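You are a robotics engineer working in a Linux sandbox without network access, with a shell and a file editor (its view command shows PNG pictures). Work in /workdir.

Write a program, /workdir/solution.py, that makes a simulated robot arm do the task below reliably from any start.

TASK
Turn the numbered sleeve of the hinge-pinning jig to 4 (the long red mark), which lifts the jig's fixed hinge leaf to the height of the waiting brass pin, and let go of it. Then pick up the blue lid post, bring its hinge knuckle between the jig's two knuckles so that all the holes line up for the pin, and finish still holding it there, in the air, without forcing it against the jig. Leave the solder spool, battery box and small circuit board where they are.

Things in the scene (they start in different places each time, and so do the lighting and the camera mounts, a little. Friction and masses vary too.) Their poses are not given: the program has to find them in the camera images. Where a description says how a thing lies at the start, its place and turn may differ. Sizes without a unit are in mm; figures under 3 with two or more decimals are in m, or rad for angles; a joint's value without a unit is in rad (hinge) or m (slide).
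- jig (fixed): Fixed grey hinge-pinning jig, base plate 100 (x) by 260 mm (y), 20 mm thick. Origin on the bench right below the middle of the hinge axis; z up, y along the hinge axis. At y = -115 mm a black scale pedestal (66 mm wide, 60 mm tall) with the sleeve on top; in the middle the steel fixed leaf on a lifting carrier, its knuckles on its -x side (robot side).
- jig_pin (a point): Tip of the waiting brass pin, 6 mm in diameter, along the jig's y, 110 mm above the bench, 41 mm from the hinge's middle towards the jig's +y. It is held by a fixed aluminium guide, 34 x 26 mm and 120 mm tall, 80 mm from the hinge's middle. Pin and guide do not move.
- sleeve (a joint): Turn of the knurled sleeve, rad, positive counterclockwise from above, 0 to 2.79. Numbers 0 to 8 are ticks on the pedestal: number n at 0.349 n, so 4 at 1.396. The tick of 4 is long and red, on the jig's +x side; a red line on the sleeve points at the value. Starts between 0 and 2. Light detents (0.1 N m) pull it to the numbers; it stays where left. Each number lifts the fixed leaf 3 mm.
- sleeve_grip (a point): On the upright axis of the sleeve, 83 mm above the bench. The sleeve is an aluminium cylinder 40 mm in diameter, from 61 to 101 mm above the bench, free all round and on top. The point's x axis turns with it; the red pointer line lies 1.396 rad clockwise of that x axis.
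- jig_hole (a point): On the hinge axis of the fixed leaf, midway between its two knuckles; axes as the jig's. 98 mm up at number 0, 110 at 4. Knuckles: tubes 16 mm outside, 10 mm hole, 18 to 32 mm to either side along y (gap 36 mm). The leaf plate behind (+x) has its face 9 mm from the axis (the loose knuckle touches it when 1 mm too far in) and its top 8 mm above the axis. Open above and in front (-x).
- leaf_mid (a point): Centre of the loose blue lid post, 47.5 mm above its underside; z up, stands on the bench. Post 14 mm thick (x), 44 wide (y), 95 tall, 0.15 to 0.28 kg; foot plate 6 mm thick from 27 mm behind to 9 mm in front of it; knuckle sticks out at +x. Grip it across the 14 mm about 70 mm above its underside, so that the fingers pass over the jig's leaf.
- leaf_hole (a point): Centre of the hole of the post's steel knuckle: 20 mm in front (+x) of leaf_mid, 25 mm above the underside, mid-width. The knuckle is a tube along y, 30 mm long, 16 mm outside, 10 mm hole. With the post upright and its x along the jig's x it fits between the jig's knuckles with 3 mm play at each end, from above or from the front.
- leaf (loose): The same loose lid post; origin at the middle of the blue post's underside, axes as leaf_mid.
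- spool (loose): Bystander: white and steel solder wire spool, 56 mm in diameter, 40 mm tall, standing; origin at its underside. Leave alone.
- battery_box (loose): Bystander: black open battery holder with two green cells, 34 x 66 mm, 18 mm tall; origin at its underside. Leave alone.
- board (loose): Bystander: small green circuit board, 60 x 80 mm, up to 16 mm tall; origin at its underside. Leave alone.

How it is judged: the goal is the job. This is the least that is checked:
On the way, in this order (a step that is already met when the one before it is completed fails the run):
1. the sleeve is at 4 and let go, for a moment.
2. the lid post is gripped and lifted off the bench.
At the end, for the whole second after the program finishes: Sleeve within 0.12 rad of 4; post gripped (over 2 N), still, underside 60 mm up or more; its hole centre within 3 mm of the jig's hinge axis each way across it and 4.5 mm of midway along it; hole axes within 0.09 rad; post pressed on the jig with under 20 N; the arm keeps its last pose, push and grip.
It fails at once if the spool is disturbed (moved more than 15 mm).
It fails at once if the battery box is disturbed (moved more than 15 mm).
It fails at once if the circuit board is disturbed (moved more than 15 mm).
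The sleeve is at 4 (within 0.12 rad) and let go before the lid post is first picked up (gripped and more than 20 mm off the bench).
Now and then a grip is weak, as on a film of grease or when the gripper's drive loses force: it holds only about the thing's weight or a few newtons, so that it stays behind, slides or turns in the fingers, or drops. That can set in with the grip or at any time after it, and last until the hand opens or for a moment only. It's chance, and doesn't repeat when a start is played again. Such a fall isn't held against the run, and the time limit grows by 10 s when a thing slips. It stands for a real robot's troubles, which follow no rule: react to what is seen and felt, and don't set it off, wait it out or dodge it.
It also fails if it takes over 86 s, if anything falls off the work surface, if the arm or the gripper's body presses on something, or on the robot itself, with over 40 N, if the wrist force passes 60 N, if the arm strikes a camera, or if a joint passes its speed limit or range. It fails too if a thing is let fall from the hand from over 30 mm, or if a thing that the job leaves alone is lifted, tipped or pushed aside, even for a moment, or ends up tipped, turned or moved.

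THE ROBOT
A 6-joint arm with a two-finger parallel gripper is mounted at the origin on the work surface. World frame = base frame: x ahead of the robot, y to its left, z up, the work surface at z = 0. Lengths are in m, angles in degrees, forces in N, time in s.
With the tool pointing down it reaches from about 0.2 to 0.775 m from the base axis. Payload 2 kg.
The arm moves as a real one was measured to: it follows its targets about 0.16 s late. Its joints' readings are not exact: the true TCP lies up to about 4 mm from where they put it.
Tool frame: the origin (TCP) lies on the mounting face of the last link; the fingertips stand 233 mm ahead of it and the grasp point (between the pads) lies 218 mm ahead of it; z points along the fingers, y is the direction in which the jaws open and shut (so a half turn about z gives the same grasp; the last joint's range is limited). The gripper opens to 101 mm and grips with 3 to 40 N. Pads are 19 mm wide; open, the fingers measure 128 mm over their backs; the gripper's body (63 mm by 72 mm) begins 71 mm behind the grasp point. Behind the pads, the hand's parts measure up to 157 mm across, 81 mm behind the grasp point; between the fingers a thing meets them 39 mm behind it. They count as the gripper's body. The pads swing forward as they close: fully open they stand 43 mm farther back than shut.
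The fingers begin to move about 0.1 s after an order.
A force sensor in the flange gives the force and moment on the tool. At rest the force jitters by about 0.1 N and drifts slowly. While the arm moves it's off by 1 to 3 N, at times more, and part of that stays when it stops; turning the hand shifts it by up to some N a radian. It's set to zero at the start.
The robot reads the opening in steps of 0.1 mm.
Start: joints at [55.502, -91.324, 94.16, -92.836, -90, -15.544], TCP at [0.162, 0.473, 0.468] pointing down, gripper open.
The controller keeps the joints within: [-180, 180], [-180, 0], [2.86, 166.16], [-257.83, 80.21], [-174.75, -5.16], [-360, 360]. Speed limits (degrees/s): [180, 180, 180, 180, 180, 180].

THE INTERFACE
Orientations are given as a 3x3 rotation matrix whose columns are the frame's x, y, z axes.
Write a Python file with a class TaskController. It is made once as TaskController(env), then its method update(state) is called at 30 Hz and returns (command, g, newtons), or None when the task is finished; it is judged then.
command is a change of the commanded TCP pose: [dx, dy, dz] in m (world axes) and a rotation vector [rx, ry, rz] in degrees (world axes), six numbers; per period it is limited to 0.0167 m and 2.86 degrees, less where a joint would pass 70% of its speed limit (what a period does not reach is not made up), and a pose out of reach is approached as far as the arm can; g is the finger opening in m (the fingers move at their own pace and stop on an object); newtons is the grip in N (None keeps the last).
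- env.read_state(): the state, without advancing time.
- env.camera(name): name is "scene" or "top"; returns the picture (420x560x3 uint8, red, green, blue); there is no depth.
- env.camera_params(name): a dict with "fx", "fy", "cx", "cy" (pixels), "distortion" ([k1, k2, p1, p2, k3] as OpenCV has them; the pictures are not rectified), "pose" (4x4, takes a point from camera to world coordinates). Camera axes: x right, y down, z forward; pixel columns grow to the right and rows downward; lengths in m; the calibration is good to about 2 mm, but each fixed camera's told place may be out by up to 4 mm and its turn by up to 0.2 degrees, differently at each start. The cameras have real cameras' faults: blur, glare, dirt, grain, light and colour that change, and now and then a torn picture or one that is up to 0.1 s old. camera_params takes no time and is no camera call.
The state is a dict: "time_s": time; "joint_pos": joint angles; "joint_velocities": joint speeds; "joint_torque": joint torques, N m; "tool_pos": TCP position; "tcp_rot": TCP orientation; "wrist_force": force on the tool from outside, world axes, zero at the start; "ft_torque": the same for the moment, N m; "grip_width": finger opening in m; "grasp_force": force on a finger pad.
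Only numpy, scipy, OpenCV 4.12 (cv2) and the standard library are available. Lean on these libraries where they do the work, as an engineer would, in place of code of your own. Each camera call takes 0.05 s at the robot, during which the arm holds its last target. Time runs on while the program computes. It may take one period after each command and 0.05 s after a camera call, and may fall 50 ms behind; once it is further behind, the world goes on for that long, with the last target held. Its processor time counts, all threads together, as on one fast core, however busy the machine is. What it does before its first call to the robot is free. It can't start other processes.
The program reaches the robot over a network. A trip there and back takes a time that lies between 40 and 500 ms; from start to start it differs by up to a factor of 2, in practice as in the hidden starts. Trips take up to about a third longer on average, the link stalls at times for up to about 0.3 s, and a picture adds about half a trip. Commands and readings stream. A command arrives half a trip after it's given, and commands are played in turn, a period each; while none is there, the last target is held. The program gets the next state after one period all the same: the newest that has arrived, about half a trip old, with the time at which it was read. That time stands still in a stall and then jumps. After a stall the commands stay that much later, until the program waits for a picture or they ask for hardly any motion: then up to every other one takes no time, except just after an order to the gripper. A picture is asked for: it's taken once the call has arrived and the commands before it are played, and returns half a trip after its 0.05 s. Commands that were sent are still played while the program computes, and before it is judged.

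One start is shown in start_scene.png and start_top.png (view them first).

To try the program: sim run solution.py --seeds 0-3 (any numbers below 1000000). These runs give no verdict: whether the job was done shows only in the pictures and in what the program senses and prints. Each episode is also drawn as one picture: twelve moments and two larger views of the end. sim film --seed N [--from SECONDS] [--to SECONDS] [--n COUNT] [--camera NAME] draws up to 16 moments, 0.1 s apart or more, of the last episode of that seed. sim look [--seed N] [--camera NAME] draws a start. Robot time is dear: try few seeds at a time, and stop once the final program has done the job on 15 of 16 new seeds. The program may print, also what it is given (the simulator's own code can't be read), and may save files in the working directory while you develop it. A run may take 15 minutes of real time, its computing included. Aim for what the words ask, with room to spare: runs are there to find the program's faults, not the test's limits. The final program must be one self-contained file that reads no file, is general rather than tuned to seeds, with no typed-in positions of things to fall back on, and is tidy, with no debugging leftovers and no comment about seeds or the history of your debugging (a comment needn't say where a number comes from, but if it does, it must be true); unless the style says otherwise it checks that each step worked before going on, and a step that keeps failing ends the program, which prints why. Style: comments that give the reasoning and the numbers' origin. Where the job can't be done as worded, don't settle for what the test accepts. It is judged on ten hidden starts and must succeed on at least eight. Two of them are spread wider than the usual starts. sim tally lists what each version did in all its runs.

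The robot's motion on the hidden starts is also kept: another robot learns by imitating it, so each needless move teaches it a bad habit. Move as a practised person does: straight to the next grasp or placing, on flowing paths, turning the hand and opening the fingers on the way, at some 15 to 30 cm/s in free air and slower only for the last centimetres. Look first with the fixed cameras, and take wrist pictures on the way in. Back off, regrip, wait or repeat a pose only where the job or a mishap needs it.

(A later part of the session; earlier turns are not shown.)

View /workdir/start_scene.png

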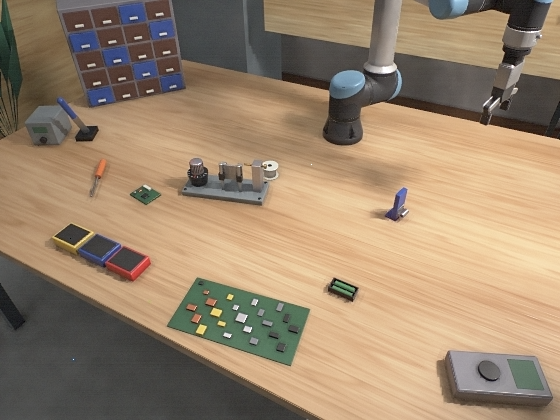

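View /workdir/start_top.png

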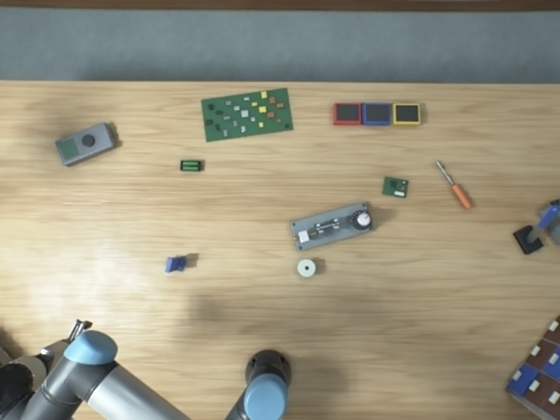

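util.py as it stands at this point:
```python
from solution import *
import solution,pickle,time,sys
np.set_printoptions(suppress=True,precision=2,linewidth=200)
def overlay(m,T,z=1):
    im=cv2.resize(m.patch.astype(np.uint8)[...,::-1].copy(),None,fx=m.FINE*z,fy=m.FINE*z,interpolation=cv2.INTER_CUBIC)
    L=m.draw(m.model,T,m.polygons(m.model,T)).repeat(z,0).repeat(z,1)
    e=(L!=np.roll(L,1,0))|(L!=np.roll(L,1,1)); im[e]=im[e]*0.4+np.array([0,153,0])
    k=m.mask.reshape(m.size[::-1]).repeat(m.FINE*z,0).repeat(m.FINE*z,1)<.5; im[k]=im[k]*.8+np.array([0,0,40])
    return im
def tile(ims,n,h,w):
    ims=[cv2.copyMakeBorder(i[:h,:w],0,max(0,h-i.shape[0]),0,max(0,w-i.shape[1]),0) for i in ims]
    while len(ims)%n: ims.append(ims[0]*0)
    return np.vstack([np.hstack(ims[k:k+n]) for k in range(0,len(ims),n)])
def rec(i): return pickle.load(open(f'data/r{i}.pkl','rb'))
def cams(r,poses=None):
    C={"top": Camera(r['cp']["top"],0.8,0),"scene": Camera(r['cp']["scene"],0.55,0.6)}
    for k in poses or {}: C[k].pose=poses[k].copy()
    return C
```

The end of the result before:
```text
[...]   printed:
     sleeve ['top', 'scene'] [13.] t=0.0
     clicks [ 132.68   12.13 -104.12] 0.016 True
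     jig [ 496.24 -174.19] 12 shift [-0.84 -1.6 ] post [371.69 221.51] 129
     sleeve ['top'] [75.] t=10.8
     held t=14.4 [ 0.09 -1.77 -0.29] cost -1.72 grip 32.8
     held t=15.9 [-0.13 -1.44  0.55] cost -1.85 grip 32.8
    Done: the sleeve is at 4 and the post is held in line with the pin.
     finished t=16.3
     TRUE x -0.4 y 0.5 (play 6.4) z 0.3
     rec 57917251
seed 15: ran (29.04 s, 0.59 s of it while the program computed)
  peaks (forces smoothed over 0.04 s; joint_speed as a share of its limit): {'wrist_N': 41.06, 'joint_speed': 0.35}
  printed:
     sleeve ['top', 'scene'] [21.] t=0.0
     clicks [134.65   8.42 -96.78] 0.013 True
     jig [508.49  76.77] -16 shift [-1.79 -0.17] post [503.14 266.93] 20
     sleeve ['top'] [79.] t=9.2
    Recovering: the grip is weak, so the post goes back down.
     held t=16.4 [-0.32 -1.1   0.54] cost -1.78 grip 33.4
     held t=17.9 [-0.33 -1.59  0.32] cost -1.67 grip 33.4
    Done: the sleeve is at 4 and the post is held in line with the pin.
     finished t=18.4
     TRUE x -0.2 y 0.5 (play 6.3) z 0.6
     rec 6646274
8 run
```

```bash
cd /workdir; cat > lg.py <<'E'
from util import *
r=rec(int(sys.argv[1]));a,b,k=float(sys.argv[2]),float(sys.argv[3]),int(sys.argv[4])
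for i,(h,g,n,s) in enumerate(r['log']):
    if a<s['time_s']<b and i%k==0: print(round(s['time_s'],2),'cmd',(h[:3,3]*1e3).round(),round(g*1e3),n,'at',((s['tool_pos']+.218*s['tcp_rot'][:,2])*1e3).round(1),round(s['grip_width']*1e3,1),round(s['grasp_force'],1),s['wrist_force'].round(1))
E
python3 lg.py 63405266 13.4 19 5; echo; python3 lg.py 6646274 9.6 12.2 2; echo; python3 lg.py 23957368 10.8 14.6 2
```

```text
13.43 cmd [510.  52. 155.] 0 38 at [502.9  51.  155.1] 13.1 33.3 [ 1.7 -0.5 -1.4]
13.58 cmd [510.  52. 155.] 0 38 at [507.3  51.8 155.1] 13.1 33.3 [ 2.1 -0.3 -1.5]
14.07 cmd [510.  52. 155.] 0 38 at [509.7  52.2 155.1] 13.1 33.3 [ 1.6 -0.2 -1.8]
14.24 cmd [510.  52. 155.] 0 38 at [509.7  52.2 155.1] 13.1 33.3 [ 1.8 -0.1 -1.8]
14.41 cmd [510.  52. 155.] 0 38 at [509.7  52.2 155.1] 13.1 33.3 [ 1.6 -0.  -1.9]
14.57 cmd [510.  52. 155.] 0 38 at [509.7  52.2 155.1] 13.1 33.3 [ 1.8 -0.1 -1.9]
14.74 cmd [510.  52. 155.] 0 38 at [509.7  52.2 155.1] 13.1 33.3 [ 1.6 -0.2 -1.7]
14.9 cmd [511.  52. 155.] 0 38 at [509.7  52.2 155.1] 13.1 33.3 [ 1.7  0.  -1.8]
15.07 cmd [512.  53. 155.] 0 38 at [510.1  52.3 155.1] 13.1 33.3 [ 1.7 -0.3 -1.9]
15.24 cmd [512.  53. 155.] 0 38 at [510.6  52.4 155.1] 13.1 33.3 [ 1.5 -0.5 -1.6]
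15.4 cmd [513.  53. 155.] 0 38 at [511.3  52.5 155.1] 13.1 33.3 [ 1.5 -0.2 -1.9]
15.57 cmd [512.  53. 155.] 0 38 at [511.6  52.6 154.9] 13.1 33.2 [-1.8 -1.  -1.1]
15.74 cmd [510.  52. 155.] 0 38 at [511.9  52.6 154.8] 13.1 33.2 [-4.9 -1.6 -0.6]
15.91 cmd [510.  52. 155.] 0 38 at [511.6  52.6 154.7] 13.1 33.3 [-0.3 -0.9 -2.3]
16.08 cmd [510.  52. 155.] 0 38 at [510.1  52.3 155.1] 13.1 33.6 [ 2.2 -0.8 -2.1]
16.24 cmd [510.  52. 155.] 0 38 at [509.8  52.2 155.1] 13.1 33.6 [ 2.2 -0.8 -1.8]
16.42 cmd [510.  53. 155.] 0 38 at [509.7  52.2 155.1] 13.1 33.6 [ 2.3 -0.6 -1.9]
16.58 cmd [510.  53. 155.] 0 38 at [509.7  52.4 155.1] 13.1 33.6 [ 2.  -0.8 -1.8]
16.75 cmd [509.  54. 155.] 0 38 at [509.6  52.8 155.1] 13.1 33.6 [ 2.  -0.7 -1.5]
16.91 cmd [509.  55. 155.] 0 38 at [509.5  53.4 155.1] 13.1 34.0 [-0.2 -1.4 -2.1]
17.08 cmd [509.  55. 155.] 0 38 at [509.4  54.  155.1] 13.1 33.8 [ 2.2 -0.7 -1.6]
17.23 cmd [509.  56. 155.] 0 38 at [509.3  54.6 155.1] 13.2 30.9 [ 2.1 -0.5 -1.5]
17.41 cmd [509.  57. 155.] 0 38 at [509.1  55.3 155.1] 13.2 30.9 [ 2.5 -0.7 -1.6]
17.58 cmd [509.  57. 155.] 0 38 at [509.   56.  155.1] 13.2 30.9 [ 1.9 -0.9 -1.5]
17.73 cmd [509.  58. 155.] 0 38 at [508.9  56.6 155.1] 13.2 30.9 [ 2.2 -1.  -1.9]
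17.92 cmd [509.  59. 155.] 0 38 at [508.8  57.1 155.1] 13.2 30.9 [ 2.2 -1.5 -1.9]
18.07 cmd [509.  59. 155.] 0 38 at [508.8  57.6 155.1] 13.2 30.9 [ 2.4 -1.1 -1.9]
18.24 cmd [508.  60. 155.] 0 38 at [508.6  58.2 155.1] 13.2 30.9 [ 2.6 -1.3 -1.6]
18.41 cmd [508.  61. 155.] 0 38 at [508.5  58.8 155.1] 13.2 30.9 [ 2.5 -1.1 -1.9]
18.58 cmd [508.  60. 155.] 0 38 at [508.4  59.5 155.1] 13.2 30.9 [ 2.5 -1.1 -1.7]
18.75 cmd [510.  53. 155.] 0 38 at [508.3  60.2 155.1] 13.2 30.9 [ 2.3 -1.2 -1.7]
18.9 cmd [510.  52. 155.] 0 38 at [508.2  60.5 155.1] 13.2 30.9 [ 2.1 -0.7 -1.6]

9.71 cmd [503. 267.  70.] 0 38 at [503.1 266.9  70.4] 42.0 0.0 [-1.6  0.1  0.3]
9.76 cmd [503. 267.  70.] 0 38 at [503.1 266.9  70.2] 42.0 0.0 [-1.6 -0.1  0.5]
9.83 cmd [503. 267.  70.] 0 38 at [503.1 266.9  70.1] 42.0 0.0 [-1.8 -0.1  0.5]
9.91 cmd [503. 267.  70.] 0 38 at [503.1 266.9  70. ] 42.0 0.0 [-1.5  0.2  0.6]
9.98 cmd [503. 267.  70.] 0 38 at [503.1 266.9  70. ] 42.0 0.0 [-1.4  0.3  0.7]
10.03 cmd [503. 267.  70.] 0 38 at [503.1 266.9  70. ] 38.0 0.0 [-1.4  0.1  0.5]
10.11 cmd [503. 267.  70.] 0 38 at [503.2 266.9  70. ] 28.5 0.0 [-1.4  0.1  0.6]
10.18 cmd [503. 267.  70.] 0 38 at [503.1 267.   70. ] 20.0 0.0 [-1.5  0.4  0.5]
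10.25 cmd [503. 267.  70.] 0 38 at [503.3 267.   70.2] 13.1 33.1 [-1.1 -0.4  1.8]
10.32 cmd [503. 267.  72.] 0 38 at [503.3 267.   70.2] 13.1 33.4 [-1.1  0.2  3.3]
10.38 cmd [503. 267.  76.] 0 38 at [503.3 267.   70.2] 13.1 33.4 [-1.5  0.2  3.3]
10.44 cmd [503. 267.  84.] 0 38 at [503.3 267.   70.2] 13.6 18.2 [-1.1  0.6  0.6]
10.5 cmd [503. 267.  95.] 0 38 at [503.2 267.   70.1] 13.8 9.9 [-0.7  0.5  1.1]
10.57 cmd [503. 267.  93.] 0 15 at [503.1 266.9  70.2] 13.8 9.3 [-0.9  0.2 -0.2]
10.64 cmd [503. 267.  89.] 0 15 at [503.  266.9  71.4] 13.8 9.2 [-0.8  0.4 -1.2]
10.69 cmd [503. 267.  83.] 0 15 at [503.  266.9  73.7] 13.8 9.2 [-0.6  0.1 -1.6]
10.78 cmd [503. 267.  80.] 0 15 at [502.9 266.8  80.6] 13.6 17.0 [-1.6  0.2 -3.5]
10.85 cmd [503. 267.  77.] 0 15 at [503.2 267.   87.8] 13.6 17.1 [-1.   0.3 -1. ]
10.9 cmd [503. 267.  74.] 0 15 at [503.3 267.   89.9] 13.6 17.1 [-1.3  0.2 -1.2]
10.94 cmd [503. 267.  72.] 0 15 at [503.4 267.   89.7] 13.6 17.1 [-1.6  0.1 -1.4]
10.94 cmd [503. 267.  71.] 0 15 at [503.4 267.   89.7] 13.6 17.1 [-1.6  0.1 -1.4]
11.1 cmd [503. 267.  71.] 0 15 at [503.  266.9  82.3] 13.6 17.1 [-1.4  0.2 -2.1]
11.18 cmd [503. 267.  71.] 0 15 at [503.  266.9  78.8] 13.6 17.0 [-1.4  0.2 -2.2]
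11.23 cmd [503. 267.  71.] 0 15 at [502.9 266.9  77.3] 13.6 20.7 [-3.5 -0.2 19.1]
11.31 cmd [503. 267.  71.] 42 15 at [503.6 267.1  77. ] 13.6 21.0 [-9.3 -2.4 31.6]
11.38 cmd [503. 267.  71.] 42 15 at [504.4 267.3  76.4] 13.8 20.0 [-10.6  -3.2  41.7]
11.44 cmd [503. 267.  71.] 42 15 at [504.5 267.3  75.3] 13.9 19.7 [-10.9  -3.1  40.6]
11.52 cmd [503. 267.  71.] 42 15 at [504.4 267.3  74.4] 13.9 19.0 [-10.6  -2.9  38.8]
11.57 cmd [503. 267.  71.] 42 15 at [504.4 267.3  74. ] 15.1 0.0 [-0.3  0.7  4. ]
11.64 cmd [503. 267.  75.] 42 15 at [503.3 267.   71.8] 23.1 0.0 [-1.4 -0.   0.6]
11.71 cmd [503. 267.  81.] 42 15 at [503.1 266.9  71.2] 31.5 0.0 [-1.1  0.3  0.6]
11.78 cmd [503. 267.  90.] 42 15 at [503.1 266.9  71. ] 40.7 0.0 [-0.8  0.1  0.8]
11.83 cmd [503. 267. 103.] 42 15 at [503.1 266.9  71.1] 41.6 0.0 [-0.9  0.1  0.7]
11.9 cmd [503. 267. 118.] 42 15 at [503.1 266.9  71.6] 41.6 0.0 [-1.3 -0.1  0.5]
11.98 cmd [503. 267. 136.] 42 15 at [503.  266.9  74.7] 41.6 0.0 [-1.9  0.1 -0.2]
12.05 cmd [503. 267. 153.] 42 15 at [503.  266.9  80. ] 41.6 0.0 [-1.7  0.2 -0.7]
12.11 cmd [503. 267. 167.] 42 15 at [503.  266.9  87. ] 41.6 0.0 [-1.9 -0.  -0.6]
12.18 cmd [503. 267. 177.] 42 15 at [503.1 266.9  97.8] 41.6 0.0 [-1.5 -0.4 -0.7]

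10.82 cmd [462. 299.  70.] 0 38 at [462.4 298.5  70.1] 42.0 0.0 [ 0.2 -0.6  0.5]
10.88 cmd [462. 299.  70.] 0 38 at [462.4 298.5  70. ] 42.0 0.0 [ 0.2 -0.3  0.6]
10.95 cmd [462. 299.  70.] 0 38 at [462.4 298.5  70. ] 42.0 0.0 [ 0.2 -0.5  0.6]
11.02 cmd [462. 299.  70.] 0 38 at [462.4 298.5  70. ] 40.8 0.0 [ 0.3 -0.6  0.3]
11.08 cmd [462. 299.  70.] 0 38 at [462.4 298.5  70. ] 32.8 0.0 [ 0.4 -0.4  0.2]
11.14 cmd [462. 299.  70.] 0 38 at [462.4 298.5  70. ] 25.3 0.0 [ 0.4 -0.7  0.4]
11.22 cmd [462. 299.  70.] 0 38 at [462.4 298.5  70. ] 14.8 0.5 [-2.8  1.3  1.3]
11.28 cmd [462. 299.  71.] 0 38 at [462.5 298.6  70.2] 13.1 34.3 [ 0.3 -0.6  1.8]
11.36 cmd [462. 299.  74.] 0 38 at [462.6 298.6  70.2] 13.1 34.3 [ 0.4 -0.2  2.6]
11.41 cmd [462. 299.  80.] 0 38 at [462.6 298.6  70.2] 13.1 34.3 [ 0.5 -0.4  2.6]
11.47 cmd [462. 299.  89.] 0 38 at [462.5 298.6  70.2] 13.1 34.3 [ 0.4 -0.3  2.2]
11.55 cmd [462. 299. 102.] 0 38 at [462.5 298.5  70.2] 13.1 34.0 [ 0.3 -0.4 -1. ]
11.62 cmd [462. 299. 113.] 0 38 at [462.2 298.4  71.1] 13.1 33.9 [ 0.4 -0.2 -2.1]
11.68 cmd [462. 297. 124.] 0 38 at [462.1 298.4  73.6] 13.1 33.9 [ 0.5 -0.1 -2.8]
11.76 cmd [460. 292. 134.] 0 38 at [462.1 298.4  79.7] 13.1 33.9 [ 1.3  0.1 -2.4]
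11.82 cmd [457. 284. 142.] 0 38 at [462.2 298.4  88.2] 13.1 33.9 [ 0.9 -0.9 -2.5]
11.89 cmd [454. 274. 147.] 0 38 at [462.4 298.5  98.6] 13.1 33.9 [-0.1 -0.3 -1.5]
11.95 cmd [451. 264. 151.] 0 38 at [462.4 298.1 108.1] 13.1 33.9 [ 0.   1.  -1.7]
12.03 cmd [447. 253. 153.] 0 38 at [461.7 295.8 120.2] 13.1 33.9 [ 0.6  1.7 -0.2]
12.09 cmd [444. 242. 154.] 0 38 at [460.2 291.2 130. ] 13.1 33.9 [ 1.   1.  -0.6]
12.14 cmd [440. 231. 155.] 0 38 at [458.5 286.1 136.1] 13.1 33.8 [1.1 1.3 0. ]
12.22 cmd [436. 220. 155.] 0 38 at [455.4 276.7 143.3] 13.1 33.8 [ 0.6  0.9 -1.2]
12.28 cmd [433. 209. 155.] 0 38 at [452.2 267.  147.8] 13.1 33.8 [ 0.7 -0.2 -0.6]
12.36 cmd [429. 198. 155.] 0 38 at [448.3 255.4 151.2] 13.1 33.8 [ 0.2  0.7 -0.4]
12.43 cmd [425. 187. 155.] 0 38 at [444.8 244.8 153. ] 13.1 33.8 [ 1.2  0.4 -0.9]
12.49 cmd [422. 176. 155.] 0 38 at [441.2 234.  154.1] 13.1 33.8 [ 0.9 -0.4 -0.9]
12.56 cmd [418. 165. 155.] 0 38 at [437.6 223.1 154.6] 13.1 33.8 [ 0.6  0.2 -1. ]
12.61 cmd [415. 155. 155.] 0 38 at [434.9 215.  154.8] 13.1 33.8 [ 1.7  0.  -1.2]
12.68 cmd [411. 144. 155.] 0 38 at [431.2 204.  154.9] 13.1 33.8 [ 1.2  0.8 -2.1]
12.75 cmd [407. 133. 155.] 0 38 at [427.2 191.7 155. ] 13.1 33.8 [ 1.7  1.2 -2. ]
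12.81 cmd [404. 122. 155.] 0 38 at [424.  182.2 155. ] 13.1 33.8 [ 2.2  1.3 -0.9]
12.88 cmd [400. 111. 155.] 0 38 at [420.3 171.3 155. ] 13.1 33.8 [ 2.1  2.2 -1.3]
12.95 cmd [396. 100. 155.] 0 38 at [416.3 159.  155. ] 13.1 33.8 [ 1.6  1.  -1.3]
13.03 cmd [393.  89. 155.] 0 38 at [412.2 146.7 155. ] 13.1 33.8 [ 2.1  0.5 -1.5]
13.08 cmd [389.  78. 155.] 0 38 at [409.  137.1 155. ] 13.1 33.8 [ 0.8  0.9 -1.2]
13.11 cmd [385.  67. 155.] 0 38 at [407.6 133.  155. ] 13.4 23.5 [ 0.5  0.8 -0. ]
13.22 cmd [382.  56. 155.] 0 38 at [401.2 113.9 155. ] 12.9 42.7 [ 1.1  2.1 -1.1]
13.28 cmd [378.  45. 155.] 0 38 at [398.1 104.3 155. ] 12.9 42.7 [ 1.2  1.9 -1.2]
13.35 cmd [375.  34. 155.] 0 38 at [394.8  94.5 155. ] 12.9 42.7 [ 1.7  1.8 -2.3]
13.42 cmd [372.  23. 155.] 0 38 at [392.1  86.7 155. ] 12.9 42.7 [ 2.5  3.2 -2.1]
13.49 cmd [369.  12. 155.] 0 38 at [388.8  76.7 155. ] 12.9 42.7 [ 1.5  2.1 -0.9]
13.56 cmd [367.   1. 155.] 0 38 at [385.5  66.7 154.9] 12.9 42.7 [ 1.2  1.8 -0.6]
13.62 cmd [366. -11. 155.] 0 38 at [382.1  56.2 155. ] 12.9 42.7 [ 1.   3.1 -1.5]
13.69 cmd [366. -20. 155.] 0 38 at [378.6  45.4 154.9] 12.9 42.7 [ 1.1  2.8 -1.1]
13.76 cmd [369. -28. 155.] 0 38 at [375.3  34.5 154.9] 12.9 42.7 [ 0.5  3.7 -0.7]
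13.81 cmd [376. -32. 155.] 0 38 at [373.   26.3 154.9] 12.9 42.7 [-0.1  3.7 -0.7]
13.89 cmd [383. -34. 155.] 0 38 at [369.7  12.3 154.9] 12.9 42.7 [ 2.1  3.2 -1.8]
13.95 cmd [386. -35. 155.] 0 38 at [368.    2.6 155. ] 12.9 42.7 [ 1.4  3.2 -2.4]
14.02 cmd [390. -36. 155.] 0 38 at [367.   -8.  154.9] 12.9 42.7 [ 0.7  4.3 -0.6]
14.09 cmd [393. -37. 155.] 0 38 at [368.  -18.3 154.9] 12.9 42.8 [-1.4  3.8 -1.1]
14.13 cmd [393. -37. 155.] 0 38 at [370.1 -22.9 155. ] 12.9 42.8 [-0.2  3.  -2.1]
14.22 cmd [393. -37. 155.] 0 38 at [376.7 -29.6 155. ] 12.9 42.8 [ 0.5  3.1 -2.1]
14.28 cmd [393. -37. 155.] 0 38 at [380.9 -32.2 155. ] 12.9 42.8 [-0.1  3.5 -1.9]
14.35 cmd [393. -37. 155.] 0 38 at [385.2 -34.1 154.9] 12.9 42.8 [-0.1  3.6 -2.2]
14.4 cmd [393. -37. 155.] 0 38 at [387.9 -35.2 154.9] 12.9 42.8 [ 0.3  2.9 -1.3]
14.47 cmd [393. -37. 155.] 0 38 at [390.7 -36.2 154.9] 12.9 42.8 [ 0.4  3.2 -1.4]
```

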